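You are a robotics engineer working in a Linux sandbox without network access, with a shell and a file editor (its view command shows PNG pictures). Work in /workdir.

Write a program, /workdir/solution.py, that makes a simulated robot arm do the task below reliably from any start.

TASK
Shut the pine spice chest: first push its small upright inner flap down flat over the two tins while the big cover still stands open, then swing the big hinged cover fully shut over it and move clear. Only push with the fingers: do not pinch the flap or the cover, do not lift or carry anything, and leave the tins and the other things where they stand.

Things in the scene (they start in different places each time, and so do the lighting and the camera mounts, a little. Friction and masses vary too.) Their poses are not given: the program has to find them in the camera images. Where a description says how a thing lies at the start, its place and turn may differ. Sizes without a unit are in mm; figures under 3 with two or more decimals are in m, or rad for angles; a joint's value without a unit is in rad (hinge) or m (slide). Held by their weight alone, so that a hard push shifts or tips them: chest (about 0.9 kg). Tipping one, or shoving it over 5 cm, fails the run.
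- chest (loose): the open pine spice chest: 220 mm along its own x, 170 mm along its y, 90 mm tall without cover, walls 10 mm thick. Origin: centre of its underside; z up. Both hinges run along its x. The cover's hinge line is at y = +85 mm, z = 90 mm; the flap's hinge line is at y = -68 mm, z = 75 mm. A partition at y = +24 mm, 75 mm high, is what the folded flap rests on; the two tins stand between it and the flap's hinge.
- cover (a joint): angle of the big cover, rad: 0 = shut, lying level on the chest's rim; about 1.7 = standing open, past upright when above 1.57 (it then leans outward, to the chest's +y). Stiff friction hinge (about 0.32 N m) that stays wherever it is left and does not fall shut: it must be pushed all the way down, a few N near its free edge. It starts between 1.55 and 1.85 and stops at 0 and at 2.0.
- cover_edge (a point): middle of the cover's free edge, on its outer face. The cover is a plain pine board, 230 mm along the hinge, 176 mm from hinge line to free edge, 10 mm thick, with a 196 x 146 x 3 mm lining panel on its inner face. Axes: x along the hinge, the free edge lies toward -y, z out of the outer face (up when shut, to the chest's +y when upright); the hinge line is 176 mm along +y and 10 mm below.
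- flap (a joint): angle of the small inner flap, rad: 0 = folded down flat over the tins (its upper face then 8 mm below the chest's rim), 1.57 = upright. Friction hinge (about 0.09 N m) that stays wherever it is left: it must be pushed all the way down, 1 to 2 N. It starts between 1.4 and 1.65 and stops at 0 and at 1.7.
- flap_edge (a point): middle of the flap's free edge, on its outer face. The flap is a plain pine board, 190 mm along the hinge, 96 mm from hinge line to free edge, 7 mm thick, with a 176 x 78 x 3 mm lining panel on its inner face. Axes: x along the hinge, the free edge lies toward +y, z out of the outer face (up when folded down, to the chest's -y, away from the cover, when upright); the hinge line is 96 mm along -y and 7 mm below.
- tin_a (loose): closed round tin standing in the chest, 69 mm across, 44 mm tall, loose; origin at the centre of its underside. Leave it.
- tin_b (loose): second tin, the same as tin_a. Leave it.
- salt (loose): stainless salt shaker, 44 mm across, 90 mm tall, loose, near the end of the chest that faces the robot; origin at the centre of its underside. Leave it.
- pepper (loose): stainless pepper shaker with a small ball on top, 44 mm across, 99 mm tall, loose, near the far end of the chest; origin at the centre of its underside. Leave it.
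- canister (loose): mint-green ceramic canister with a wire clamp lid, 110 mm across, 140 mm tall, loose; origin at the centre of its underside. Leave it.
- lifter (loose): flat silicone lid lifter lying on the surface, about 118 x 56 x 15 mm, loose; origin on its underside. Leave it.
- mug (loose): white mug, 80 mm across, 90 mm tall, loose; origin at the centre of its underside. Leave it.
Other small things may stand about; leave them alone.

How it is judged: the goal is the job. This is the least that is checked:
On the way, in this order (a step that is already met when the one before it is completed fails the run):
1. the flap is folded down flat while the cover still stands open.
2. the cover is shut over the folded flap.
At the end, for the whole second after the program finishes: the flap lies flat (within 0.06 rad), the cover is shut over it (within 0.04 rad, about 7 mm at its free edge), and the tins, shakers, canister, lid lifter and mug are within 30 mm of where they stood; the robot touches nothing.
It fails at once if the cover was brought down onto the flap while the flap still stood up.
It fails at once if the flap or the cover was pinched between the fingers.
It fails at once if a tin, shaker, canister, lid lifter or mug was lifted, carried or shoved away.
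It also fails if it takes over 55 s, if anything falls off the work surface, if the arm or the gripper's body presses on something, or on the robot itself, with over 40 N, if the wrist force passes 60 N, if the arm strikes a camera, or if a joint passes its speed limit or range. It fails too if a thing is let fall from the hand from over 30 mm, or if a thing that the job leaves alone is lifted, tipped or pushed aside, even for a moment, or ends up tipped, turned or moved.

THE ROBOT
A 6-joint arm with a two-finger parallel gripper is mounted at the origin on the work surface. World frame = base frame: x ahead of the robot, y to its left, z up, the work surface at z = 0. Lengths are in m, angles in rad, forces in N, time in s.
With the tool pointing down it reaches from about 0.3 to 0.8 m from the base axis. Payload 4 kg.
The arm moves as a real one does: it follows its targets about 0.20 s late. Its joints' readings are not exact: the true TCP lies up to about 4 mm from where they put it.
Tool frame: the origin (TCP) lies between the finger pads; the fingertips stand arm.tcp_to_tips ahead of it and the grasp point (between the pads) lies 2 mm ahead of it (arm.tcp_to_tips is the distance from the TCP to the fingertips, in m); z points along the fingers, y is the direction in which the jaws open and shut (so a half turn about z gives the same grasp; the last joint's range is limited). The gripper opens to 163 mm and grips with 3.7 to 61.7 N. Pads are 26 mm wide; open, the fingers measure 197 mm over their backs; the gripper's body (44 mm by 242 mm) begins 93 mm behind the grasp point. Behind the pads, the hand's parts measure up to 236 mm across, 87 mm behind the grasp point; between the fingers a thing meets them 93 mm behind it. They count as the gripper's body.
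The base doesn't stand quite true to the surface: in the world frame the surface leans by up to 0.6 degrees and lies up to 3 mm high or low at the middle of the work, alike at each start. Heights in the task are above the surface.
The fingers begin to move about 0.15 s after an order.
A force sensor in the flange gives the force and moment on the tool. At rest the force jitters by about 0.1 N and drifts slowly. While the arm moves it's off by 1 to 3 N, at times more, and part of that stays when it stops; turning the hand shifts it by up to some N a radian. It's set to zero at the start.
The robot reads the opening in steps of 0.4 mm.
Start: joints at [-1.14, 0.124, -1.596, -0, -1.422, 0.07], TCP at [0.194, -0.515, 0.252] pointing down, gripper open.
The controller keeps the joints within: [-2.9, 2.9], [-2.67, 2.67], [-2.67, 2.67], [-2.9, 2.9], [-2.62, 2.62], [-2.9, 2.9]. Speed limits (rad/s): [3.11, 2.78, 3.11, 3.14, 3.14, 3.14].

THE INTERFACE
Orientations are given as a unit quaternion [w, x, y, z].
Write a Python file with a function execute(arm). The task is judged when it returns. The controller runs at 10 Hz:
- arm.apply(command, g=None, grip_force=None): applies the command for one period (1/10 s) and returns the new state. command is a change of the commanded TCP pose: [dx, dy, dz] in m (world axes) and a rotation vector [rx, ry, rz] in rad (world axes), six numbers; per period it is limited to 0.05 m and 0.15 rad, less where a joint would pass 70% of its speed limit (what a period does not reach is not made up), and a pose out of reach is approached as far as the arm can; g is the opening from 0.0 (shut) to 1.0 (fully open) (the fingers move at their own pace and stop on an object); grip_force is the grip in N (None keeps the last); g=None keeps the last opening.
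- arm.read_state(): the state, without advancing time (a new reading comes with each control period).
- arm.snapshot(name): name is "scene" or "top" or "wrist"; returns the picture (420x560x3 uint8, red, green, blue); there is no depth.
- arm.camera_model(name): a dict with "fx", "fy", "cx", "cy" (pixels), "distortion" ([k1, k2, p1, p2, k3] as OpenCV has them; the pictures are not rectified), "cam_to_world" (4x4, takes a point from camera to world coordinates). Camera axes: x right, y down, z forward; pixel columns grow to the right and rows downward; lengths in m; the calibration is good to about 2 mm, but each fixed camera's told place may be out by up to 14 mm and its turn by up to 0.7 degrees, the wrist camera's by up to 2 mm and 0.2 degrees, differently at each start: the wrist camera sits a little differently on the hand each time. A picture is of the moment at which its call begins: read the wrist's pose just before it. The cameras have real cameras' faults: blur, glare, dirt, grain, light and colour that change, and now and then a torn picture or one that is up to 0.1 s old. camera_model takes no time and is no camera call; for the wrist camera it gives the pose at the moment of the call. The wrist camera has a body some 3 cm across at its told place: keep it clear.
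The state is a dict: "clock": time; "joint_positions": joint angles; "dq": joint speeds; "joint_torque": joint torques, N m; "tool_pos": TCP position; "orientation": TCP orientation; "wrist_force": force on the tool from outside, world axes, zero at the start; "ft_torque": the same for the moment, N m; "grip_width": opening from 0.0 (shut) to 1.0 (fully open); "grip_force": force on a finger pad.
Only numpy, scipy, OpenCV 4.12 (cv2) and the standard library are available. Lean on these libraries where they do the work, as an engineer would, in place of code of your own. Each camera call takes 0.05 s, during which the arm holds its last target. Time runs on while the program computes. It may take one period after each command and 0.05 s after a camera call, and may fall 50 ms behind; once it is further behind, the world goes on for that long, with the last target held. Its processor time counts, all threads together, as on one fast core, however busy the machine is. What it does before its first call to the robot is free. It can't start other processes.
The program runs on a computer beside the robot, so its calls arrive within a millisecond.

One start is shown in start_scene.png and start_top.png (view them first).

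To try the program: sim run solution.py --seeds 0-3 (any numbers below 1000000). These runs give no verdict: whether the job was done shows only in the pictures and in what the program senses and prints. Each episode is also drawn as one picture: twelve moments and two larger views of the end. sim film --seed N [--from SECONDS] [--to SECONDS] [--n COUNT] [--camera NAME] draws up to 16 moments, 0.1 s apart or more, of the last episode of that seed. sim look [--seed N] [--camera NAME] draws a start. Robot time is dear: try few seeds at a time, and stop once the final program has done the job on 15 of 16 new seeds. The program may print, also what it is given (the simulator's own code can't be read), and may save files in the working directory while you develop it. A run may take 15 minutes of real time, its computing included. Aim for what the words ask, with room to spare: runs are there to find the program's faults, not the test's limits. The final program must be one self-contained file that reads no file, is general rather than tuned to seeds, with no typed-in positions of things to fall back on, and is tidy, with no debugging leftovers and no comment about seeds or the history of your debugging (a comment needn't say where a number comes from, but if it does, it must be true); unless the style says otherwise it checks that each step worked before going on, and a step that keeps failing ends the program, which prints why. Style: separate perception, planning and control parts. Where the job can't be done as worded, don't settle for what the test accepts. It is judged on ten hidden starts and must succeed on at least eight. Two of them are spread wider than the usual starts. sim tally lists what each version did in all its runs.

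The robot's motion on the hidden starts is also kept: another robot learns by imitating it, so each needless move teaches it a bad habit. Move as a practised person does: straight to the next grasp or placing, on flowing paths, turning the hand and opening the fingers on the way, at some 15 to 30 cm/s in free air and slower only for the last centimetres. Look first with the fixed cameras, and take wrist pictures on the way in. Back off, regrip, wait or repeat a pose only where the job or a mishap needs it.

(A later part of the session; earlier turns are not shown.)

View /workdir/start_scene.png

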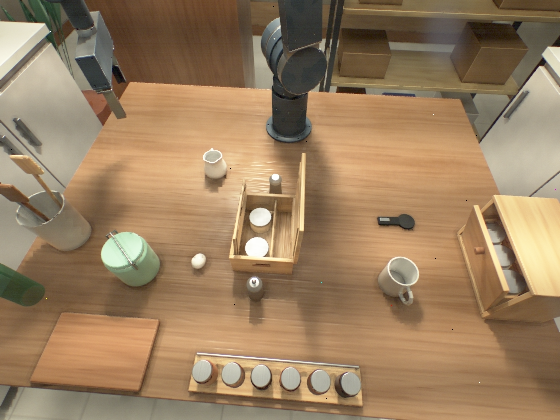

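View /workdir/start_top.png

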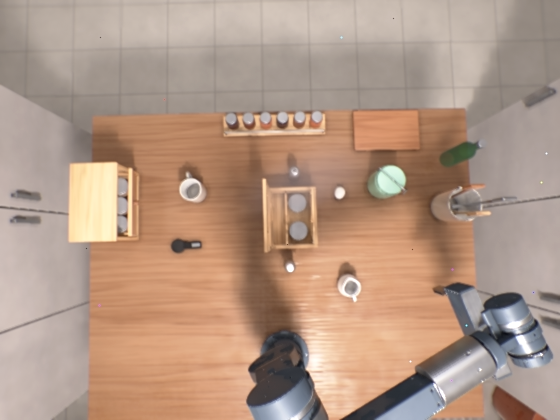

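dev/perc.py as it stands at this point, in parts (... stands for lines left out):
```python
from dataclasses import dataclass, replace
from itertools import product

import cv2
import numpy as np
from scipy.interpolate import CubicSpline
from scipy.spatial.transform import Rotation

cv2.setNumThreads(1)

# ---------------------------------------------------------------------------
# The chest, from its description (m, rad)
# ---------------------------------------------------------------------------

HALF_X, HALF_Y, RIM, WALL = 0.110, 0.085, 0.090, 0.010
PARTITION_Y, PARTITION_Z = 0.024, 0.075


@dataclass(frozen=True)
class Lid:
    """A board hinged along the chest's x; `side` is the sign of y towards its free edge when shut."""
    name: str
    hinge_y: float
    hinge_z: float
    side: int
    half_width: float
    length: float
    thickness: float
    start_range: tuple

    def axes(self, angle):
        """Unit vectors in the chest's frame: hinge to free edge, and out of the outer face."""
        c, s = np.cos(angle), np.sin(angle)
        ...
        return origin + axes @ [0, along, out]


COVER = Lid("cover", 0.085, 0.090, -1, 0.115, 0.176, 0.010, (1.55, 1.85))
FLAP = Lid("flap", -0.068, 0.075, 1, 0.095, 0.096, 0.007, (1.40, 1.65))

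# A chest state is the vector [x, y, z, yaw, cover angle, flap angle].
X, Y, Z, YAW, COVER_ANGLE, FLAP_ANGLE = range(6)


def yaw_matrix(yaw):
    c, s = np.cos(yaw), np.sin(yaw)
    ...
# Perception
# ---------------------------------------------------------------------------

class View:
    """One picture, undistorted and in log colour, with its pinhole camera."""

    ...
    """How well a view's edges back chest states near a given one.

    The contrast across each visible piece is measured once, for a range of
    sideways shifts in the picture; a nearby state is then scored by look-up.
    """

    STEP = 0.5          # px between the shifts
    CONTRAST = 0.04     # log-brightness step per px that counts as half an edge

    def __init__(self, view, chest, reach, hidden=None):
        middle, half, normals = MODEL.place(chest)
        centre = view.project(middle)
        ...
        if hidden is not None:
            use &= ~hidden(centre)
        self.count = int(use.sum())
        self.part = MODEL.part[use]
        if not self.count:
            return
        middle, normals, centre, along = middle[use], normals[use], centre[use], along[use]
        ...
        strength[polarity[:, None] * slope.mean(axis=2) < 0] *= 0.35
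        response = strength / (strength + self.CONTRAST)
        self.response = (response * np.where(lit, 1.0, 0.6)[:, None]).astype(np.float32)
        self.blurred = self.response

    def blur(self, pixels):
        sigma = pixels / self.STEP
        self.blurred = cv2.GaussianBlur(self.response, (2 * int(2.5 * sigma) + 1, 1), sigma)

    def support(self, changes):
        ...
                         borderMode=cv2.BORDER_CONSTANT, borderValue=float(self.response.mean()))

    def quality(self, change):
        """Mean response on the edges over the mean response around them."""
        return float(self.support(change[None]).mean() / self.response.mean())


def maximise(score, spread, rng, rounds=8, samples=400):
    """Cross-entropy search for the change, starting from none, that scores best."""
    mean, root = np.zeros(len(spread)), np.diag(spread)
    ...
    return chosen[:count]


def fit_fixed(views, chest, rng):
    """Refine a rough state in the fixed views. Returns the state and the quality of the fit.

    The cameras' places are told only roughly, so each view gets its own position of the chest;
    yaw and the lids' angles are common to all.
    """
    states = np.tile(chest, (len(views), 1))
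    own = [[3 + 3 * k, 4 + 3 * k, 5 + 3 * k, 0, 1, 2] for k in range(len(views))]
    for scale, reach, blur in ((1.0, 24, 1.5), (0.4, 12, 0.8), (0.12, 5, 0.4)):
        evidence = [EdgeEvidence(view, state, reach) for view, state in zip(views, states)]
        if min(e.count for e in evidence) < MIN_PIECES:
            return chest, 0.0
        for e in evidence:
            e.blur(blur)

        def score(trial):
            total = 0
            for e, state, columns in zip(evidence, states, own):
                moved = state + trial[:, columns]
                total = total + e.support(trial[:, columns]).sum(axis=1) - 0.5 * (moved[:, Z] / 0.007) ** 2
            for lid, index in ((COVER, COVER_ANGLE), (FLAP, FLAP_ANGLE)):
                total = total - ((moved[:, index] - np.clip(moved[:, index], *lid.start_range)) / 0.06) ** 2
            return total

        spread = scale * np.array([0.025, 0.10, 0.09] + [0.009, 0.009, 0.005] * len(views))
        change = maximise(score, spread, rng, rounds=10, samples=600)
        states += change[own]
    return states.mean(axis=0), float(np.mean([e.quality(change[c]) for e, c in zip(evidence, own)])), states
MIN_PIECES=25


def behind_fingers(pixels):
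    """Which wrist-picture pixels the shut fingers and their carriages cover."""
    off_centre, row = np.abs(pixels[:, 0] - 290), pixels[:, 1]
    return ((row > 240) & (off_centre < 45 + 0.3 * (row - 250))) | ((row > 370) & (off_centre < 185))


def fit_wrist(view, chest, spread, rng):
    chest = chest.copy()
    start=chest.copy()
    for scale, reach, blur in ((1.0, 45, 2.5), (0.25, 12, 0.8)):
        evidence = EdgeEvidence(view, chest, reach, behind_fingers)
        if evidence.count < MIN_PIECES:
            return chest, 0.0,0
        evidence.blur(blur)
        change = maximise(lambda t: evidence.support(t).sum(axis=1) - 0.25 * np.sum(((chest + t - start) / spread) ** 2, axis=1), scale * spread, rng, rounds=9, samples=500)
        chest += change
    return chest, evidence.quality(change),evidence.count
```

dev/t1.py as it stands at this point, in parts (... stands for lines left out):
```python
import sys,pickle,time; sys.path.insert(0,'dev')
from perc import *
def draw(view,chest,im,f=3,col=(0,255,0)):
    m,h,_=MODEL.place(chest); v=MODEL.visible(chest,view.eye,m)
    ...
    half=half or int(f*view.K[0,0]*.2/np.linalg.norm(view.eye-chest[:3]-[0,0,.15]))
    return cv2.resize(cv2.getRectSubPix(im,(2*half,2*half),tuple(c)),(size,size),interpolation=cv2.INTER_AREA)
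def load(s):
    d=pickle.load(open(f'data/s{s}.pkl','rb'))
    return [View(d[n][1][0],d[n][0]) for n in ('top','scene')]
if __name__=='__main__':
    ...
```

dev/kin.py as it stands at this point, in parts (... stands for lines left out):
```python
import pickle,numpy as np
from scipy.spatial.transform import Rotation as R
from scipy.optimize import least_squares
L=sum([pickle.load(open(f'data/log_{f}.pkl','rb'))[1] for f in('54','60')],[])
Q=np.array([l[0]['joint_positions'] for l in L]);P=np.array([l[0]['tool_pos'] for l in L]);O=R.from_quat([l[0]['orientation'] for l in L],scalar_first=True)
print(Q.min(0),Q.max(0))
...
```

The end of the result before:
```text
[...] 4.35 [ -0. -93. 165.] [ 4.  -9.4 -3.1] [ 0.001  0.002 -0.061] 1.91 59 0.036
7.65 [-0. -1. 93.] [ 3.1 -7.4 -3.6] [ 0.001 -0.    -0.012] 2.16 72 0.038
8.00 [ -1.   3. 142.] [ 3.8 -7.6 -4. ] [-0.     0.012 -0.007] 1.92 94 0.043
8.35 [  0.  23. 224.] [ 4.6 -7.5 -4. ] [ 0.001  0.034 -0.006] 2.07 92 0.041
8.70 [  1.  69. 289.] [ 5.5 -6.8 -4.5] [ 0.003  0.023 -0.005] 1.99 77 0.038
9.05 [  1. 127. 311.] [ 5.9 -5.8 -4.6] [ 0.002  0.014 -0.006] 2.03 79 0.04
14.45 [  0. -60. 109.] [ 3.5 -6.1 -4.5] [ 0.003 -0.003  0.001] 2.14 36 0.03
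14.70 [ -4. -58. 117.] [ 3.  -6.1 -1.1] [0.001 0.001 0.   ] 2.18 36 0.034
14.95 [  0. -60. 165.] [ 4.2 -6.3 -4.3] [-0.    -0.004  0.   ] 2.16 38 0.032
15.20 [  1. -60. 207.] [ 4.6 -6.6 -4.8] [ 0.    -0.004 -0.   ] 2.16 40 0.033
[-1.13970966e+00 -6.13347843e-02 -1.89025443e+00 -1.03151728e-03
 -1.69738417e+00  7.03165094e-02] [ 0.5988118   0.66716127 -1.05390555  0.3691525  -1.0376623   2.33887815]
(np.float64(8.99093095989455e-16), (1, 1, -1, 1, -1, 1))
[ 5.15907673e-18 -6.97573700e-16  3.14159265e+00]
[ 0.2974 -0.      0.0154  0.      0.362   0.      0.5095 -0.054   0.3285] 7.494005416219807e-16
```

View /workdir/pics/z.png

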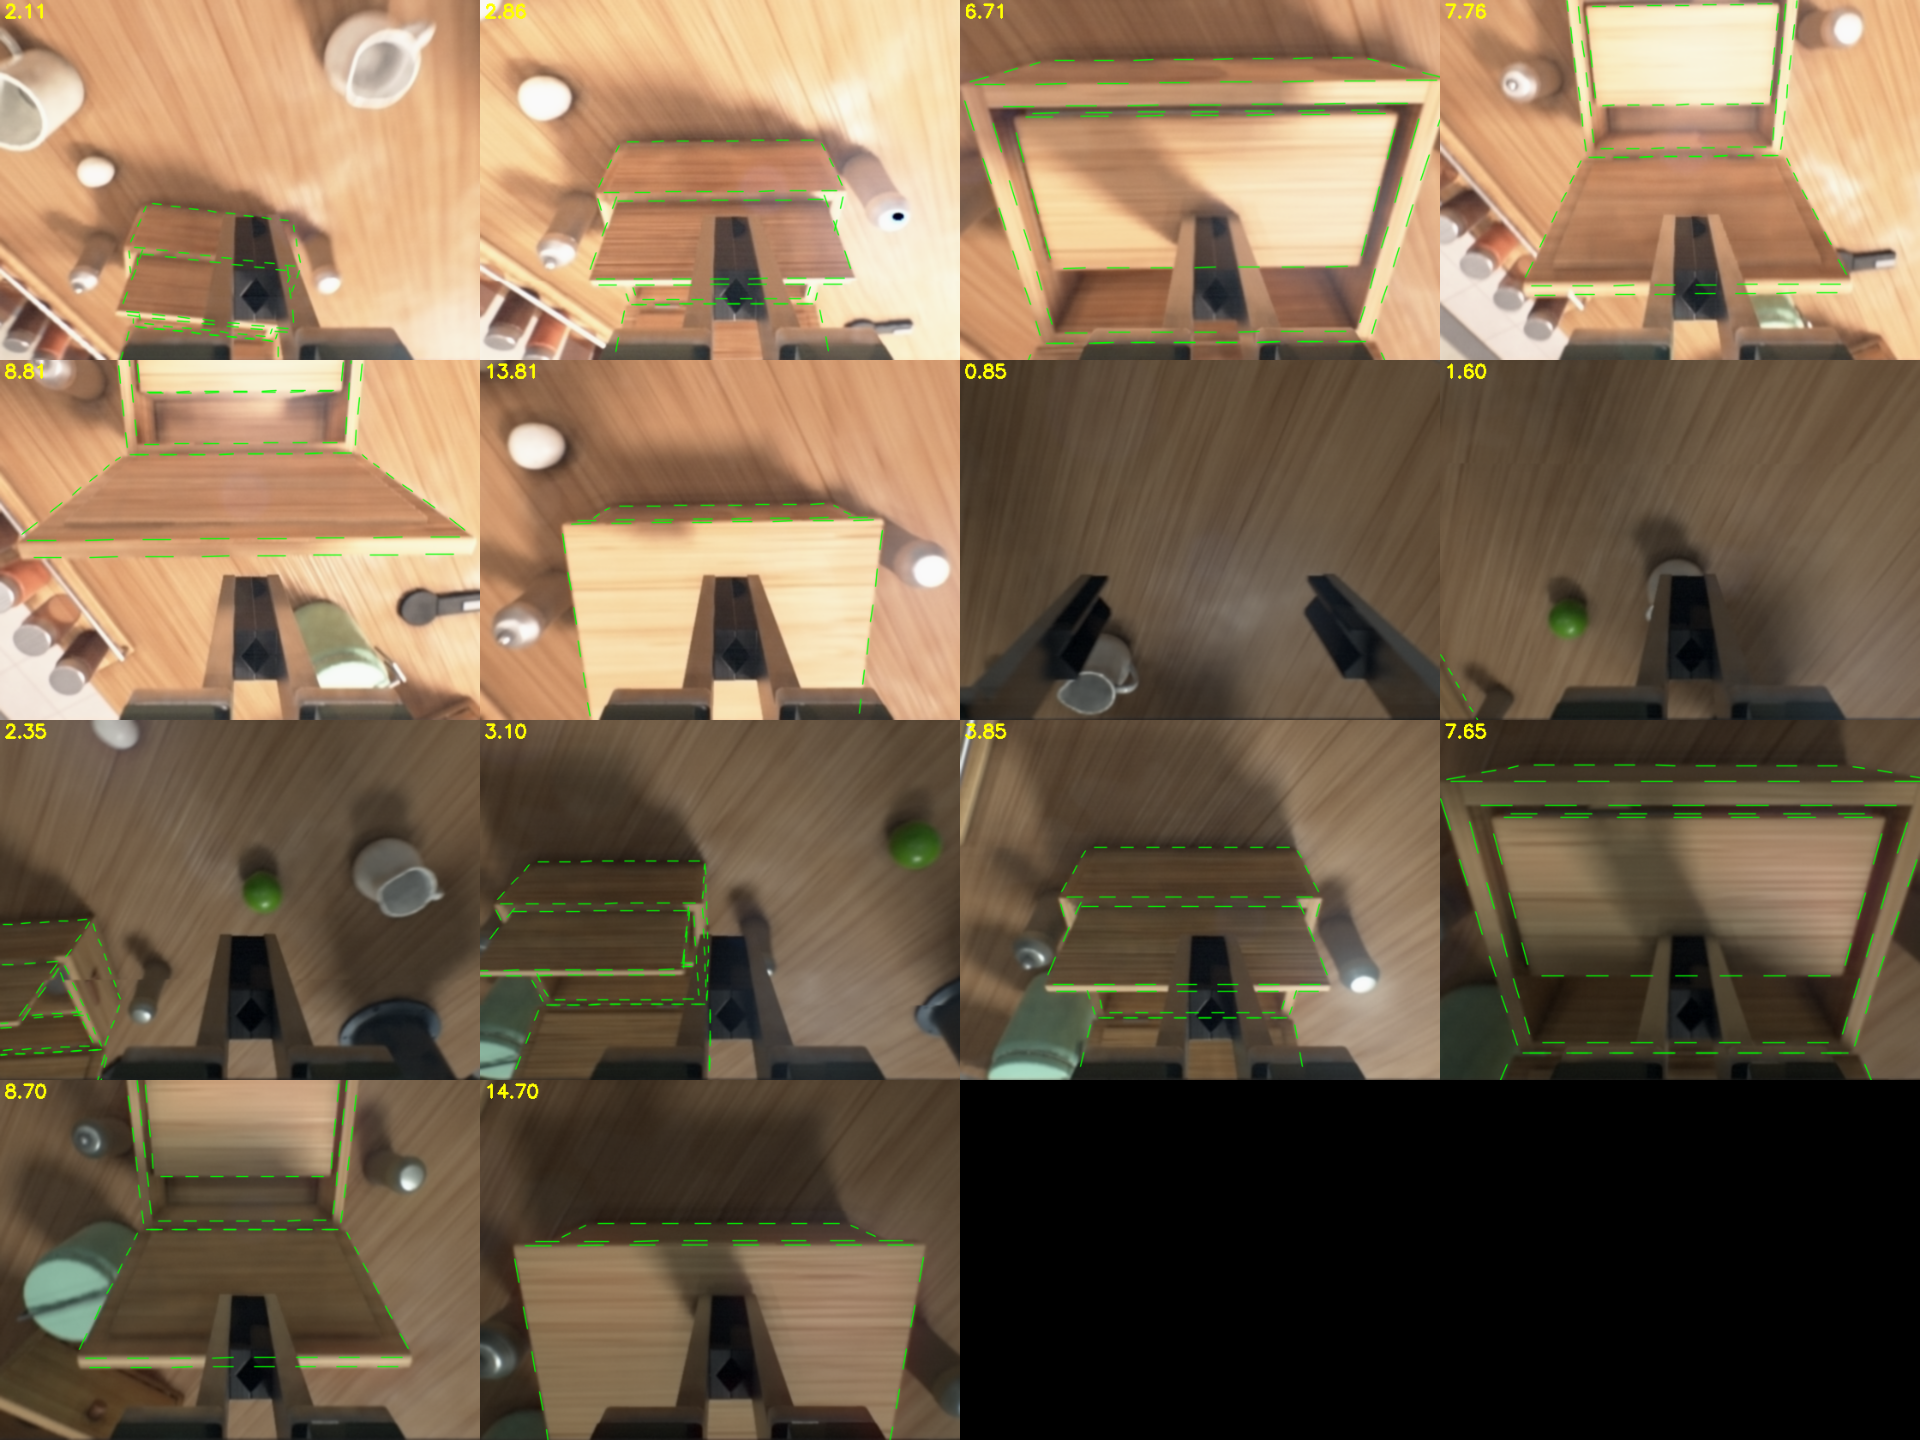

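```bash
cd /workdir; python3 - <<'E'
p=open('dev/perc.py').read()
head=p[:p.index('def fit_fixed')]
head=head.replace('''from dataclasses import dataclass, replace
from itertools import product
''','''"""Shut the spice chest: fold its flap down, then swing its cover over it, pushing with shut fingers.

Perception fits an edge model of the chest to the two fixed cameras, then to wrist pictures taken on the move.
Planning lays out, in the chest's frame, one flowing fingertip path for each lid.
Control follows the paths, feels for each lid's stop and checks the outcome.
"""
from dataclasses import dataclass
from itertools import product
''').replace('''from scipy.interpolate import CubicSpline
from scipy.spatial.transform import Rotation
''','''from scipy.interpolate import BPoly
from scipy.spatial.transform import Rotation, Slerp
''').replace('''cv2.setNumThreads(1)
''','''cv2.setNumThreads(1)

UP = np.array([0.0, 0.0, 1.0])


class StepFailed(Exception):
    """A step did not work; the message says why."""

''')
head=head.replace('''
# A chest state is the vector [x, y, z, yaw, cover angle, flap angle].
X, Y, Z, YAW, COVER_ANGLE, FLAP_ANGLE = range(6)
''','').replace('''PARTITION_Y, PARTITION_Z = 0.024, 0.075
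''','''PARTITION_Y, PARTITION_Z = 0.024, 0.075

# A chest state is the vector [x, y, z, yaw, cover angle, flap angle].
Z, YAW, COVER_ANGLE, FLAP_ANGLE = 2, 3, 4, 5
''')
head=head.replace('''    """A board hinged along the chest's x; `side` is the sign of y towards its free edge when shut."""
    name: str
''','''    """A board hinged along the chest's x."""
    name: str
    index: int          # of its angle in a chest state
''').replace("    side: int\n","    side: int           # sign of y from the hinge to the free edge when shut\n")
head=head.replace('''    start_range: tuple
''','''    start_range: tuple
    shut_within: float
''').replace('''COVER = Lid("cover", 0.085, 0.090, -1, 0.115, 0.176, 0.010, (1.55, 1.85))
FLAP = Lid("flap", -0.068, 0.075, 1, 0.095, 0.096, 0.007, (1.40, 1.65))''','''COVER = Lid("cover", COVER_ANGLE, 0.085, 0.090, -1, 0.115, 0.176, 0.010, (1.55, 1.85), 0.04)
FLAP = Lid("flap", FLAP_ANGLE, -0.068, 0.075, 1, 0.095, 0.096, 0.007, (1.40, 1.65), 0.06)''')
head=head.replace('''        self.part = MODEL.part[use]
''','').replace('''        """Mean response on the edges over the mean response around them."""
        return float(self.support(change[None]).mean() / self.response.mean())''','''        """How far the response on the edges exceeds that around them, as a share of the latter."""
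        return float(self.support(change[None]).mean() / (self.response.mean() + 0.01) - 1)''')
head=head.replace('''class View:''','''MIN_PIECES = 28         # visible edge pieces needed for a fit
FIXED_QUALITY = 0.40    # least quality of a fit that is believed
WRIST_QUALITY = 0.50


class View:''')
tail='''def fit_fixed(views, chest, rng):
    """Refine a rough state in the fixed views. Returns the quality of the fit and the state.

    The cameras' places are told only roughly, so each view gets its own position of the chest;
    yaw and the lids' angles are common to all.
    """
    states = np.tile(chest, (len(views), 1))
    own = np.array([[3 + 3 * k, 4 + 3 * k, 5 + 3 * k, 0, 1, 2] for k in range(len(views))])
    spread = np.array([0.025, 0.10, 0.09] + [0.009, 0.009, 0.005] * len(views))

    def score(trial):
        total = 0
        for e, state, columns in zip(evidence, states, own):
            moved = state + trial[:, columns]
            total = total + e.support(trial[:, columns]).sum(axis=1) - 0.5 * (moved[:, Z] / 0.007) ** 2
            for lid in (COVER, FLAP):
                angle = moved[:, lid.index]
                total = total - 0.5 * ((angle - np.clip(angle, *lid.start_range)) / 0.06) ** 2
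        return total

    for scale, blur in ((1.0, 1.5), (0.4, 0.8), (0.12, 0.4)):
        evidence = [EdgeEvidence(view, state, 22, blur) for view, state in zip(views, states)]
        if min(e.count for e in evidence) < MIN_PIECES:
            return 0.0, chest
        change = maximise(score, scale * spread, rng)
        states += change[own]
    return float(np.mean([e.quality(change[c]) for e, c in zip(evidence, own)])), states.mean(axis=0)


def behind_fingers(pixels):
    """Which points of a wrist picture the shut fingers and their carriages cover."""
    off_centre, row = np.abs(pixels[:, 0] - 290), pixels[:, 1]
    return ((row > 240) & (off_centre < 45 + 0.3 * (row - 250))) | ((row > 370) & (off_centre < 185))


def fit_wrist(view, expected, spread, rng):
    """Refine a state, known to about `spread`, in a wrist view. Returns the quality of the fit and the state."""
    chest = expected.copy()

    def score(trial):
        return evidence.support(trial).sum(axis=1) - 0.25 * np.sum(((chest + trial - expected) / spread) ** 2, axis=1)

    for scale, blur in ((1.0, 3.0), (0.3, 1.5), (0.1, 0.7)):
        evidence = EdgeEvidence(view, chest, 45, blur, behind_fingers)
        if evidence.count < MIN_PIECES:
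            return 0.0, expected
        change = maximise(score, scale * spread, rng)
        chest += change
    return evidence.quality(change), chest


class Perception:
    """Holds the best estimate of the chest's state and improves it from pictures."""

    SPREAD = np.array([0.010, 0.010, 0.004, 0.015, 0.04, 0.05])

    def __init__(self, arm):
        self.arm = arm
        self.rng = np.random.default_rng(0)
        self.chest = None
        self.sightings = []     # believed wrist fits since a lid last moved

    def view(self, camera):
        model = self.arm.camera_model(camera)
        return View(self.arm.snapshot(camera), model)

    def find_chest(self):
        """First estimate, from the fixed cameras."""
        for _ in range(ATTEMPTS):
            views = [self.view("top"), self.view("scene")]
            quality, chest = max((fit_fixed(views, rough, self.rng) for rough in strip_search(views, 3)),
                                 key=lambda fit: fit[0])
            if quality >= FIXED_QUALITY:
                self.chest = chest
                return
        raise StepFailed(f"the fixed cameras do not show the open chest (fit quality {quality:.2f})")

    def glance(self, update):
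        """Take a wrist picture and update the listed state variables.

        The median of the latest fits is used, which discards the odd torn or stale picture.
        """
        quality, chest = fit_wrist(self.view("wrist"), self.chest, self.SPREAD, self.rng)
        if quality >= WRIST_QUALITY:
            self.sightings.append(chest)
            self.chest[update] = np.median([self.chest, *self.sightings[-4:]], axis=0)[update]

    def note_shut(self, lid, height_error):
        """Record that a lid was felt to stop, which also tells the chest's height."""
        self.chest[lid.index] = 0.0
        self.chest[Z] += height_error
        self.sightings = []

    def seen_ajar(self, lid):
        """Whether the wrist pictures since a lid was pushed agree that it is not shut."""
        angles = [sighting[lid.index] for sighting in self.sightings]
        return len(angles) >= 2 and np.median(angles) > lid.shut_within

    def resurvey(self, lid):
        """Find the chest again from above after a mishap that may have left a lid at any angle."""
        view, fits = self.view("wrist"), []
        for angle in np.arange(0, lid.start_range[1] + 0.2, 0.15):
            guess = self.chest.copy()
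            guess[lid.index] = angle
            fits.append(fit_wrist(view, guess, self.SPREAD * [2, 2, 1.5, 3, 2, 2], self.rng))
        quality, chest = max(fits, key=lambda fit: fit[0])
        if quality < WRIST_QUALITY:
            raise StepFailed("the wrist camera does not show the chest")
        self.chest, self.sightings = chest, [chest.copy()]


# ---------------------------------------------------------------------------
# Planning: fingertip paths in the chest's frame
# ---------------------------------------------------------------------------

FREE_SPEED, TURN_SPEED, ACCELERATION = 0.28, 0.9, 0.6
CONTACT_SPEED = 0.055       # on meeting a lid
CREEP_SPEED = 0.008         # on meeting a lid's stop, which is rigid
OVERTRAVEL = 0.008          # how far past the expected stop the fingers feel for it
TIP_HALF_WIDTH = 0.013
CLEAR_HEIGHT = RIM + COVER.length + 0.04

SHOULDER = np.array([0.0, 0.0, 0.297])
WRIST_TO_TIPS = 0.343
EASY_REACH = (0.36, 0.82)   # shoulder-to-wrist distances with the elbow neither folded nor straight


@dataclass(frozen=True)
class Stroke:
    """How a lid is pushed.

    The fingertips' leading edge slides towards the hinge as the lid falls, so
    that friction presses the chest onto the table and does not lift it.
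    """
    lid: Lid
    radii: tuple    # from the hinge to the contact, when open and when shut
    tilt: float     # of the hand at first contact; it comes upright as the lid falls
    speed: float


FLAP_STROKE = Stroke(FLAP, (0.080, 0.077), np.radians(20), 0.11)
COVER_STROKE = Stroke(COVER, (0.158, 0.138), 0.0, 0.18)


def hand_turn(tilt):
    """Hand pointing down, its broad side along the hinges and its camera at -y; `tilt` points it towards +y."""
    down = Rotation.from_matrix([[0, -1, 0], [-1, 0, 0], [0, 0, -1]])
    return Rotation.from_rotvec(np.multiply.outer(tilt, [1, 0, 0])) * down


def bezier(points, count=70):
    return BPoly(np.array(points)[:, None], [0, 1])(np.linspace(0, 1, count))


def ease(fraction):
    fraction = np.clip(fraction, 0, 1)
    return fraction ** 2 * (3 - 2 * fraction)


class Path:
    """Fingertip poses, timed to keep within speed and acceleration limits from rest to rest."""

    def __init__(self, tips, turns, speeds):
        steps = np.linalg.norm(np.diff(tips, axis=0), axis=1) + 1e-9
        turning = (turns[1:] * turns[:-1].inv()).magnitude() + 1e-9
        speeds = np.minimum(speeds, np.r_[0, TURN_SPEED * steps[1:] / turning[1:], 0])
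        for i in range(len(steps)):
            speeds[i + 1] = min(speeds[i + 1], np.sqrt(speeds[i] ** 2 + 2 * ACCELERATION * steps[i]))
        for i in reversed(range(len(steps))):
            speeds[i] = min(speeds[i], np.sqrt(speeds[i + 1] ** 2 + 2 * ACCELERATION * steps[i]))
        self.times = np.r_[0, np.cumsum(2 * steps / (speeds[1:] + speeds[:-1]))]
        self.duration = self.times[-1]
        self.tips, self.turns = tips, Slerp(self.times, turns)
        self.contact_time = None

    def at(self, time):
        time = min(time, self.duration)
        return np.array([np.interp(time, self.times, c) for c in self.tips.T]), self.turns(time)


def tip_on_lid(lid, angle, radius, tilt):
    """Middle of the fingertips when they touch the lid's outer face `radius` from its hinge."""
    overhang = max(0.0, angle - np.pi / 2 - lid.side * tilt)    # a lid leaning back meets the fingers' flank first
    contact = lid.point(angle, radius, lid.thickness + (lid.length - radius) * np.tan(overhang))
    return contact - lid.side * TIP_HALF_WIDTH * np.array([0, np.cos(tilt), np.sin(tilt)])


def plan_push(stroke, angle, tip, turn, creep):
    """From the hand's pose over the lid's free edge onto its outer face, round its hinge and down to its stop.

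    The last `creep` metres before the expected stop are taken at creeping speed.
    """
    lid = stroke.lid
    angles = np.linspace(1, 0, 80) ** 1.5 * max(angle, 0.15)
    openness = np.minimum(angles / np.mean(lid.start_range), 1)
    tilts = stroke.tilt * openness
    arc = np.array([tip_on_lid(lid, a, np.interp(o, [0, 1], stroke.radii[::-1]), t)
                    for a, o, t in zip(angles, openness, tilts)])
    press = np.r_[arc, arc[-1] - np.outer(np.linspace(0, OVERTRAVEL, 9)[1:], UP)]
    tilts = np.r_[tilts, np.zeros(len(press) - len(arc))]
    travelled = np.linalg.norm(press - arc[0], axis=1)
    to_creep = np.maximum(np.linalg.norm(press - arc[-1], axis=1) * (press[:, 2] > arc[-1, 2]) - creep, 0)
    press_speeds = np.minimum(np.clip(4 * travelled, CONTACT_SPEED, stroke.speed), CREEP_SPEED + 4 * to_creep)

    standoff = arc[0] + 0.05 * lid.axes(angles[0])[1]
    above = standoff + 0.12 * UP
    if tip[2] < lid.point(angle, lid.length, 0)[2]:     # starting below the lid's edge: climb first
        lead = [[*tip[:2], above[2] - 0.07], [*(0.8 * tip[:2] + 0.2 * above[:2]), above[2]]]
    else:
        lead = [(tip + above) / 2]
    approach = bezier([tip, *lead, above, standoff, arc[0]])[:-1]
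    gone = np.r_[0, np.cumsum(np.linalg.norm(np.diff(approach, axis=0), axis=1))]
    approach_turns = Slerp([0, 1], Rotation.concatenate([turn, hand_turn(tilts[0])]))(ease(gone / (0.8 * gone[-1])))
    approach_speeds = np.clip(CONTACT_SPEED + 2 * (gone[-1] - gone - 0.008), CONTACT_SPEED, FREE_SPEED)

    path = Path(np.r_[approach, press], Rotation.concatenate([approach_turns, hand_turn(tilts)]),
                np.r_[approach_speeds, press_speeds])
    path.contact_time = path.times[len(approach)]
    return path


def plan_lift(tip, turn, end):
    """Straight up off whatever is touched, then on to `end` with the hand upright."""
    tips = bezier([tip, [*tip[:2], end[2]], [*tip[:2], end[2]], end] if np.any(tip[:2] != end[:2]) else [tip, end])
    turns = Slerp([0, 1], Rotation.concatenate([turn, hand_turn(0.0)]))(ease(np.linspace(0, 1, len(tips))))
    return Path(tips, turns, np.full(len(tips), FREE_SPEED))


def lean_into_reach(tip, turn):
    """Lean the hand about its tips (world frame) where the arm would else be stretched or folded too far."""
    distance = np.linalg.norm(tip - turn.apply(WRIST_TO_TIPS * UP) - SHOULDER)
    far, near = 0.015 * np.logaddexp(0, np.array([distance - EASY_REACH[1], EASY_REACH[0] - distance]) / 0.015)
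    axis = np.cross(tip, UP) / np.linalg.norm(tip[:2])
    return Rotation.from_rotvec(axis * (far - near) / WRIST_TO_TIPS) * turn


# ---------------------------------------------------------------------------
# Control
# ---------------------------------------------------------------------------

PERIOD = 0.1
MAX_STEP, MAX_TURN = 0.049, 0.148   # per command
STOP_FORCE = 7.0                    # upward force that shows a lid to be on its stop
BUMP_FORCE = 14.0                   # sudden force that no push on a lid needs
STOP_TOLERANCE = 0.006              # how far above its expected height a stop may be felt
GLANCE_INTERVAL = 0.24
ATTEMPTS = 3


def limited(vector, size):
    return vector * min(1.0, size / (np.linalg.norm(vector) + 1e-12))


class Hand:
    """Moves the shut fingers along paths given in the chest's frame, and feels the wrist force."""

    def __init__(self, arm, chest):
        self.arm = arm
        self.state = arm.read_state()
        self.frame = chest[:4].copy()
        self.sent_position = np.array(self.state["tool_pos"])
        self.sent_turn = Rotation.from_quat(self.state["orientation"], scalar_first=True)
        self.tip, self.turn = self.measured()
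        self.forces = [np.array(self.state["wrist_force"])]

    def measured(self):
        """The fingertips' pose in the chest's frame."""
        turn = Rotation.from_quat(self.state["orientation"], scalar_first=True)
        to_chest = Rotation.from_rotvec(-self.frame[YAW] * UP)
        tip = self.state["tool_pos"] + turn.apply(self.arm.tcp_to_tips * UP)
        return to_chest.apply(tip - self.frame[:3]), to_chest * turn

    def sudden_force(self):
        """The wrist force less its recent level, which takes out the sensor's drift."""
        return self.forces[-1] - np.median(self.forces[-9:], axis=0)

    def command(self, tip, turn, chest):
        """One period towards a pose; the frame glides to the newest estimate so that updates cause no jump."""
        self.frame[:3] += limited(chest[:3] - self.frame[:3], 0.004)
        self.frame[YAW] += np.clip(chest[YAW] - self.frame[YAW], -0.01, 0.01)
        self.tip, self.turn = tip, turn
        to_world = Rotation.from_rotvec(self.frame[YAW] * UP)
        tip = self.frame[:3] + to_world.apply(tip)
        turn = lean_into_reach(tip, to_world * turn)
        step = limited(tip - turn.apply(self.arm.tcp_to_tips * UP) - self.sent_position, MAX_STEP)
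        twist = limited((turn * self.sent_turn.inv()).as_rotvec(), MAX_TURN)
        self.state = self.arm.apply(np.r_[step, twist], 0.0, 10.0)
        self.sent_position += step
        self.sent_turn = Rotation.from_rotvec(twist) * self.sent_turn
        self.forces.append(np.array(self.state["wrist_force"]))

    def follow(self, path, perception):
        """Send the path period by period, yielding the path time after each; time spent on pictures counts."""
        time, clock = 0.0, self.arm.read_state()["clock"] - PERIOD
        while time < path.duration:
            now = self.arm.read_state()["clock"]
            time, clock = time + np.clip(now - clock, PERIOD, 1.6 * PERIOD), now
            self.command(*path.at(time), perception.chest)
            yield time

    def ease_off(self):
        """Take the target back to just above where the tips are, ending a press."""
        self.tip = self.measured()[0] + 0.001 * UP


class Job:
    """The task's steps, each checked and tried again if need be."""

    def __init__(self, arm):
        self.perception = Perception(arm)
        self.perception.find_chest()
        self.hand = Hand(arm, self.perception.chest)
        self.last_glance = -np.inf

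    def glance(self, update):
        if self.hand.state["clock"] - self.last_glance >= GLANCE_INTERVAL:
            self.last_glance = self.hand.state["clock"]
            self.perception.glance(update)

    def push(self, stroke, watch):
        """Push a lid until its stop is felt; `watch(time to contact)` is called on the way in."""
        hand, perception, lid = self.hand, self.perception, stroke.lid
        path = plan_push(stroke, perception.chest[lid.index], hand.tip, hand.turn, 0.004)
        stop_height = lid.hinge_z + lid.thickness
        for time in hand.follow(path, perception):
            force, above_stop = hand.sudden_force(), hand.measured()[0][2] - stop_height
            if time > path.contact_time and above_stop < STOP_TOLERANCE and force[2] > STOP_FORCE:
                hand.ease_off()
                perception.note_shut(lid, above_stop)
                return
            if time > 0.5 and np.linalg.norm(force) > BUMP_FORCE:
                hand.ease_off()
                raise StepFailed(f"the fingers were blocked while pushing the {lid.name}")
            if time < path.contact_time:
                watch(path.contact_time - time)
        raise StepFailed(f"the {lid.name}'s stop was not felt")

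    def fold_flap(self):
        def watch(time_left):
            if 0.1 < time_left < 1.5:
                self.glance([0, 1, Z, YAW])

        self.push(FLAP_STROKE, watch)

    def shut_cover(self):
        def watch(time_left):
            if self.hand.measured()[0][2] > RIM + 0.04 and len(self.perception.sightings) < 3 and time_left > 0.5:
                self.glance([0, 1, YAW])
            elif self.perception.seen_ajar(FLAP):
                raise StepFailed("the flap does not lie flat")

        self.push(COVER_STROKE, watch)

    def move_clear(self):
        hand = self.hand
        for _ in hand.follow(plan_lift(hand.tip, hand.turn, hand.tip + 0.13 * UP), self.perception):
            if hand.measured()[0][2] > RIM + 0.025:
                self.glance([])
        if self.perception.seen_ajar(COVER):
            raise StepFailed("the cover is not shut")

    def recover(self, lid):
        """Rise above the chest's front, let the arm settle and look afresh."""
        hand = self.hand
        for _ in hand.follow(plan_lift(hand.tip, hand.turn, np.array([0, -0.02, CLEAR_HEIGHT])), self.perception):
            pass
        for _ in range(4):
            hand.command(hand.tip, hand.turn, self.perception.chest)
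        self.perception.resurvey(lid)

    def run(self):
        lid = FLAP
        for attempt in range(1, ATTEMPTS + 1):
            try:
                if lid is FLAP:
                    self.fold_flap()
                    lid = COVER
                self.shut_cover()
                self.move_clear()
                return
            except StepFailed as failure:
                print(f"Attempt {attempt}: {failure}.")
                if self.perception.chest[COVER_ANGLE] > 1 and self.perception.seen_ajar(FLAP):
                    lid = FLAP
                self.recover(lid)
        raise StepFailed(f"the {lid.name} would not shut in {ATTEMPTS} attempts")


def execute(arm):
    try:
        Job(arm).run()
        print("The flap is folded and the cover is shut.")
    except StepFailed as failure:
        print(f"Stopped: {failure}.")
'''
s=head+tail
s=s.replace("def __init__(self, view, chest, reach, hidden=None):","def __init__(self, view, chest, reach, blur, hidden=None):")
s=s.replace('''        self.blurred = self.response

    def blur(self, pixels):
        sigma = pixels / self.STEP
''','''        sigma = blur / self.STEP
''').replace("rounds=8, samples=400","rounds=9, samples=500")
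s=s.replace('''    sideways shifts in the picture; a nearby state is then scored by look-up.
''','''    sideways shifts in the picture (`reach` px each way, smoothed over `blur` px);
    a nearby state is then scored by look-up.
''')
open('solution.py','w').write(s)
E
sed -i 's/^from perc import \*/sys.path.insert(0,"."); from solution import */' dev/t1.py
cat > dev/t5.py <<'E'
from t1 import *
np.set_printoptions(suppress=True,linewidth=200)
rng=np.random.default_rng(0)
def deg(im,k):
    im=im.astype(np.float32)
    if k==1: im=cv2.GaussianBlur(im,(0,0),1.2)+rng.normal(0,12,im.shape)
    if k==2: im=im*1.6+15
    if k==3: im=im*.35+rng.normal(0,4,im.shape)+15
    return im.clip(0,255).astype(np.uint8)
ref={}
for k in range(4):
  good=[];bad=[];err=[]
  for s in range(24):
    d=pickle.load(open(f'data/s{s}.pkl','rb')); vs=[View(deg(d[n][1][0],k),d[n][0]) for n in ('top','scene')]
    f=[fit_fixed(vs,c,rng) for c in strip_search(vs,3)]
    if k==0: ref[s]=f[0][1]
    ok=[np.linalg.norm(c[:2]-ref[s][:2])<.02 and abs(c[3]-ref[s][3])<.1 for q,c in f]
    b=int(np.argmax([q for q,c in f]))
    if not ok[b] or not ok[0]: print('BAD',k,s,ok,[round(q,2) for q,c in f])
    good+=[q for (q,c),o in zip(f,ok) if o];bad+=[q for (q,c),o in zip(f,ok) if not o]; err.append(np.abs(f[b][1]-ref[s]))
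  print(k,'good',np.sort(good)[[0,1,2,12]].round(2),'bad',np.sort(bad)[-3:].round(2),np.max(err,0).round(3))
# wrist basin
for f,off in (('54',[5,.5,-3]),('60',[4,-9.5,-3.3])):
  chest,L,P=pickle.load(open(f'data/log_{f}.pkl','rb')); Rc=yaw_matrix(chest[3]); c0=chest.copy(); c0[:3]+=Rc@off/1e3
  for s,m,im in P:
    if not 2<s['clock']<(3.4 if f=='54' else 4.4): continue
    v=View(im,m); o=[];t=time.process_time()
    for i in range(12):
        a=i*np.pi/6; q,r=fit_wrist(v,c0+[.02*np.cos(a),.02*np.sin(a),.002,0,0,0],Perception.SPREAD,rng); o.append((np.linalg.norm((r-c0)[:3])*1e3,q))
    t=(time.process_time()-t)/12
    o=np.array(o); print(round(s['clock'],2),o[:,0].round(),o[:,1].round(1),round(t,3), 'wrong',round(fit_wrist(v,c0+[.07,.05,0,.3,0,0],Perception.SPREAD,rng)[0],2))
E
OMP_NUM_THREADS=1 python3 dev/t5.py
```

```bash
cd /workdir; cat > dev/t6.py <<'E'
# offline check of plans: joint ranges, speeds, clearances
from t1 import *
from scipy.optimize import least_squares
np.set_printoptions(suppress=True,linewidth=200)
def rz(a): return yaw_matrix(a)
def ry(a): c,s=np.cos(a),np.sin(a); return np.array([[c,0,s],[0,1,0],[-s,0,c]])
def fk(q):
    r=rz(q[0]);p=np.array([0,0,.2974])+r@[0,.0154,0]
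    r=r@ry(q[1]);p=p+r@[0,0,.362]; r=r@ry(-q[2]);p=p+r@[0,0,.5095]
    r=r@rz(q[3]);p=p+r@[0,-.054,0]; r=r@ry(-q[4])@rz(q[5]);p=p+r@[0,0,.3285]
    return p,r@rz(np.pi)
def ik(p,R,q):
    def f(q):
        a,b=fk(q); return np.r_[a-p,.3*cv2.Rodrigues(b@R.T)[0].ravel()]
    r=least_squares(f,q,method='lm'); return r.x,np.abs(r.fun).max()
q0=np.array([-1.14,.124,-1.596,0,-1.422,.07])
rng=np.random.default_rng(1)
for x,y,yaw in product((.40,.71),(-.22,0,.24),(-1.05,0,1.05)):
    ca,fa=rng.choice([1.55,1.85]),rng.choice([1.4,1.65])
    p,R=fk(q0); W=Rotation.from_rotvec(yaw*UP); o=np.array([x,y,0])
    tip=W.inv().apply(p+R@UP*.014-o); turn=W.inv()*Rotation.from_matrix(R)
    A=plan_push(FLAP_STROKE,fa,tip,turn,.004); B=plan_push(COVER_STROKE,ca,A.tips[-9],hand_turn(0.),.004)
    q=q0;Q=[];E=0;ln=0
    for P in (A,B):
        for t in np.arange(0,P.duration,.1):
            tp,tr=P.at(t); tp=o+W.apply(tp); t2=lean_into_reach(tp,W*tr); ln=max(ln,(t2*(W*tr).inv()).magnitude())
            q,e=ik(tp-t2.apply(.014*UP),t2.as_matrix(),q);Q.append(q);E=max(E,e)
    Q=np.array(Q); print(x,y,yaw,'err',round(E,4),'max|q|',np.abs(Q).max(0).round(2),'min|q3,q5|',np.abs(Q[:,[2,4]]).min(0).round(2),'dq',(np.abs(np.diff(Q,axis=0)).max()*10).round(2),'lean',round(np.degrees(ln)),'T',round(A.duration,1),round(B.duration,1))
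im=np.full((800,1400,3),255,np.uint8)
def px(p,k): return (int(380+700*k+p[1]*1600),int(760-p[2]*1600))
for k,(ca,fa) in enumerate(((1.55,1.65),(1.85,1.4))):
    A=plan_push(FLAP_STROKE,fa,np.array([0,-.4,.24]),hand_turn(0.),.004); B=plan_push(COVER_STROKE,ca,A.tips[-9],hand_turn(0.),.004)
    m,h,_=MODEL.place(np.array([0,0,0,0,ca,fa]))
    for a,b in zip(m-h,m+h): cv2.line(im,px(a,k),px(b,k),(0,0,0),1)
    cv2.rectangle(im,px([0,-.21,0],k),px([0,-.10,.14],k),(0,160,0))
    for P,col in ((A,(255,0,0)),(B,(0,0,255))):
        for t in np.arange(0,P.duration,.1):
            tp,tr=P.at(t); w=tr.apply([.013,0,0])
            if tp[1]>-.23: cv2.line(im,px(tp-w,k),px(tp+w,k),col,1)
cv2.imwrite('pics/z.png',im)
E
OMP_NUM_THREADS=1 python3 dev/t6.py
```

View /workdir/pics/z.png

```text
0 good [0.85 0.88 0.94 1.11] bad [0.6  0.6  0.63] [0. 0. 0. 0. 0. 0.]
1 good [0.47 0.51 0.51 0.69] bad [0.41 0.43 0.51] [0.007 0.009 0.002 0.005 0.033 0.094]
2 good [0.19 0.86 0.87 1.08] bad [0.6  0.6  0.65] [0.013 0.001 0.001 0.002 0.012 0.057]
3 good [0.85 0.9  0.94 1.09] bad [0.6  0.6  0.68] [0.001 0.    0.001 0.002 0.005 0.076]
2.11 [20. 20. 20. 20. 20. 20. 20. 20. 20. 20. 20. 20.] [0. 0. 0. 0. 0. 0. 0. 0. 0. 0. 0. 0.] 0.007 wrong 0.0
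2.36 [3. 3. 3. 3. 3. 3. 4. 4. 4. 4. 4. 4.] [1.7 1.7 1.7 1.7 1.7 1.7 1.7 1.7 1.7 1.7 1.7 1.8] 0.031 wrong 0.0
2.61 [8. 8. 8. 8. 7. 7. 7. 7. 7. 7. 7. 8.] [1.7 1.7 1.7 1.7 1.7 1.6 1.6 1.6 1.6 1.7 1.7 1.7] 0.032 wrong 0.0
2.86 [1. 1. 1. 1. 1. 1. 1. 1. 1. 1. 1. 1.] [1.5 1.5 1.5 1.5 1.5 1.5 1.5 1.5 1.5 1.5 1.5 1.5] 0.036 wrong 0.0
3.11 [0. 0. 0. 0. 0. 0. 0. 1. 0. 1. 1. 1.] [1.4 1.4 1.4 1.4 1.4 1.4 1.4 1.4 1.4 1.4 1.4 1.4] 0.036 wrong 0.0
3.36 [0. 0. 0. 0. 0. 0. 0. 0. 0. 0. 0. 0.] [1.4 1.4 1.4 1.4 1.4 1.4 1.4 1.4 1.4 1.4 1.4 1.4] 0.037 wrong 0.17
2.1 [ 6.  4.  2.  2.  3.  5.  7.  9. 10. 11. 10.  9.] [1.4 1.4 1.4 1.4 1.4 1.4 1.4 1.4 1.4 1.4 1.4 1.5] 0.031 wrong 0.0
2.35 [ 8.  9. 10.  9.  9.  9.  8.  9.  9.  9.  9.  9.] [0.9 0.9 0.9 0.9 0.9 0.9 1.  1.  1.  1.  1.  1. ] 0.035 wrong 0.0
2.6 [ 6.  1.  2.  3.  2.  1.  5.  7.  9. 10.  9.  8.] [1.1 1.  1.  1.  1.  1.  1.  1.  1.  1.  1.  1.1] 0.043 wrong 0.36
2.85 [2. 2. 1. 1. 1. 1. 2. 3. 4. 5. 5. 4.] [1.  1.  1.  1.  1.  1.  1.  1.  1.  0.9 0.9 0.9] 0.051 wrong 0.28
3.1 [2. 2. 2. 2. 1. 1. 1. 2. 1. 3. 2. 1.] [1.3 1.3 1.3 1.3 1.3 1.3 1.3 1.3 1.3 1.3 1.3 1.3] 0.044 wrong 0.19
3.35 [6. 7. 7. 7. 7. 7. 6. 6. 6. 6. 6. 6.] [1.4 1.4 1.4 1.4 1.4 1.4 1.4 1.4 1.4 1.4 1.4 1.4] 0.038 wrong 0.24
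3.6 [1. 1. 1. 1. 1. 1. 1. 1. 1. 1. 1. 1.] [1.6 1.6 1.6 1.5 1.5 1.5 1.6 1.5 1.5 1.5 1.5 1.5] 0.039 wrong 0.14
3.85 [2. 2. 2. 2. 2. 2. 2. 2. 1. 1. 1. 1.] [1.5 1.5 1.5 1.5 1.5 1.5 1.5 1.5 1.5 1.5 1.5 1.5] 0.041 wrong 0.1
4.1 [0. 0. 0. 0. 0. 1. 1. 0. 0. 0. 0. 1.] [1.4 1.4 1.4 1.4 1.4 1.4 1.4 1.4 1.4 1.4 1.4 1.4] 0.042 wrong 0.05
4.35 [0. 0. 0. 0. 0. 0. 0. 0. 0. 0. 0. 0.] [1.6 1.6 1.6 1.6 1.6 1.6 1.6 1.6 1.6 1.6 1.6 1.6] 0.04 wrong 0.06
```

```text
0.4 -0.22 -1.05 err 0.0 max|q| [1.14 0.27 2.14 0.37 1.59 2.4 ] min|q3,q5| [1.54 1.07] dq 0.92 lean 0 T 6.0 5.9
0.4 -0.22 0 err 0.0 max|q| [1.14 0.34 2.04 0.25 1.66 1.56] min|q3,q5| [1.42 1.07] dq 0.87 lean 0 T 5.3 6.2
0.4 -0.22 1.05 err 0.0 max|q| [1.14 0.54 2.11 0.02 1.75 0.14] min|q3,q5| [1.27 1.07] dq 0.76 lean 0 T 5.6 5.9
0.4 0 -1.05 err 0.0 max|q| [1.14 0.74 2.37 0.33 1.54 2.85] min|q3,q5| [1.52 1.09] dq 1.45 lean 11 T 6.4 6.2
0.4 0 0 err 0.0 max|q| [1.14 0.31 2.2  0.31 1.61 1.98] min|q3,q5| [1.6  1.08] dq 0.74 lean 0 T 5.8 5.9
0.4 0 1.05 err 0.0 max|q| [1.14 0.76 2.28 0.13 1.7  1.02] min|q3,q5| [1.54 1.08] dq 0.65 lean 0 T 6.1 6.2
0.4 0.24 -1.05 err 0.0 max|q| [1.14 0.94 2.4  0.26 1.61 3.32] min|q3,q5| [1.36 1.04] dq 2.08 lean 12 T 6.9 5.9
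0.4 0.24 0 err 0.0 max|q| [1.14 0.37 2.1  0.34 1.61 2.39] min|q3,q5| [1.51 1.08] dq 0.76 lean 0 T 6.6 5.9
0.4 0.24 1.05 err 0.0 max|q| [1.14 0.36 2.01 0.25 1.68 1.55] min|q3,q5| [1.49 1.08] dq 0.62 lean 0 T 7.0 6.2
0.71 -0.22 -1.05 err 0.0 max|q| [1.14 0.8  1.6  0.3  1.63 2.49] min|q3,q5| [0.68 1.13] dq 1.17 lean 14 T 6.3 5.9
0.71 -0.22 0 err 0.0 max|q| [1.14 0.94 1.6  0.31 1.78 1.57] min|q3,q5| [0.65 1.29] dq 0.79 lean 7 T 6.3 6.2
0.71 -0.22 1.05 err 0.0 max|q| [1.14 0.96 1.6  0.07 1.85 0.36] min|q3,q5| [0.61 1.3 ] dq 1.02 lean 29 T 6.7 6.2
0.71 0 -1.05 err 0.0 max|q| [1.14 0.82 1.8  0.27 1.63 2.77] min|q3,q5| [0.69 0.99] dq 1.3 lean 17 T 6.5 6.2
0.71 0 0 err 0.0 max|q| [1.14 0.73 1.62 0.34 1.7  1.81] min|q3,q5| [0.83 1.24] dq 0.64 lean 1 T 6.6 5.9
0.71 0 1.05 err 0.0 max|q| [1.14 0.95 1.62 0.14 1.87 0.69] min|q3,q5| [0.63 1.25] dq 0.85 lean 16 T 6.8 5.9
0.71 0.24 -1.05 err 0.0 max|q| [1.14 0.81 1.97 0.22 1.61 3.03] min|q3,q5| [0.68 0.92] dq 1.35 lean 20 T 7.1 5.9
0.71 0.24 0 err 0.0 max|q| [1.14 0.81 1.72 0.33 1.62 2.15] min|q3,q5| [0.69 1.3 ] dq 0.66 lean 10 T 7.1 6.2
0.71 0.24 1.05 err 0.0 max|q| [1.14 0.95 1.7  0.22 1.85 1.05] min|q3,q5| [0.63 1.3 ] dq 0.84 lean 16 T 7.4 5.9
```

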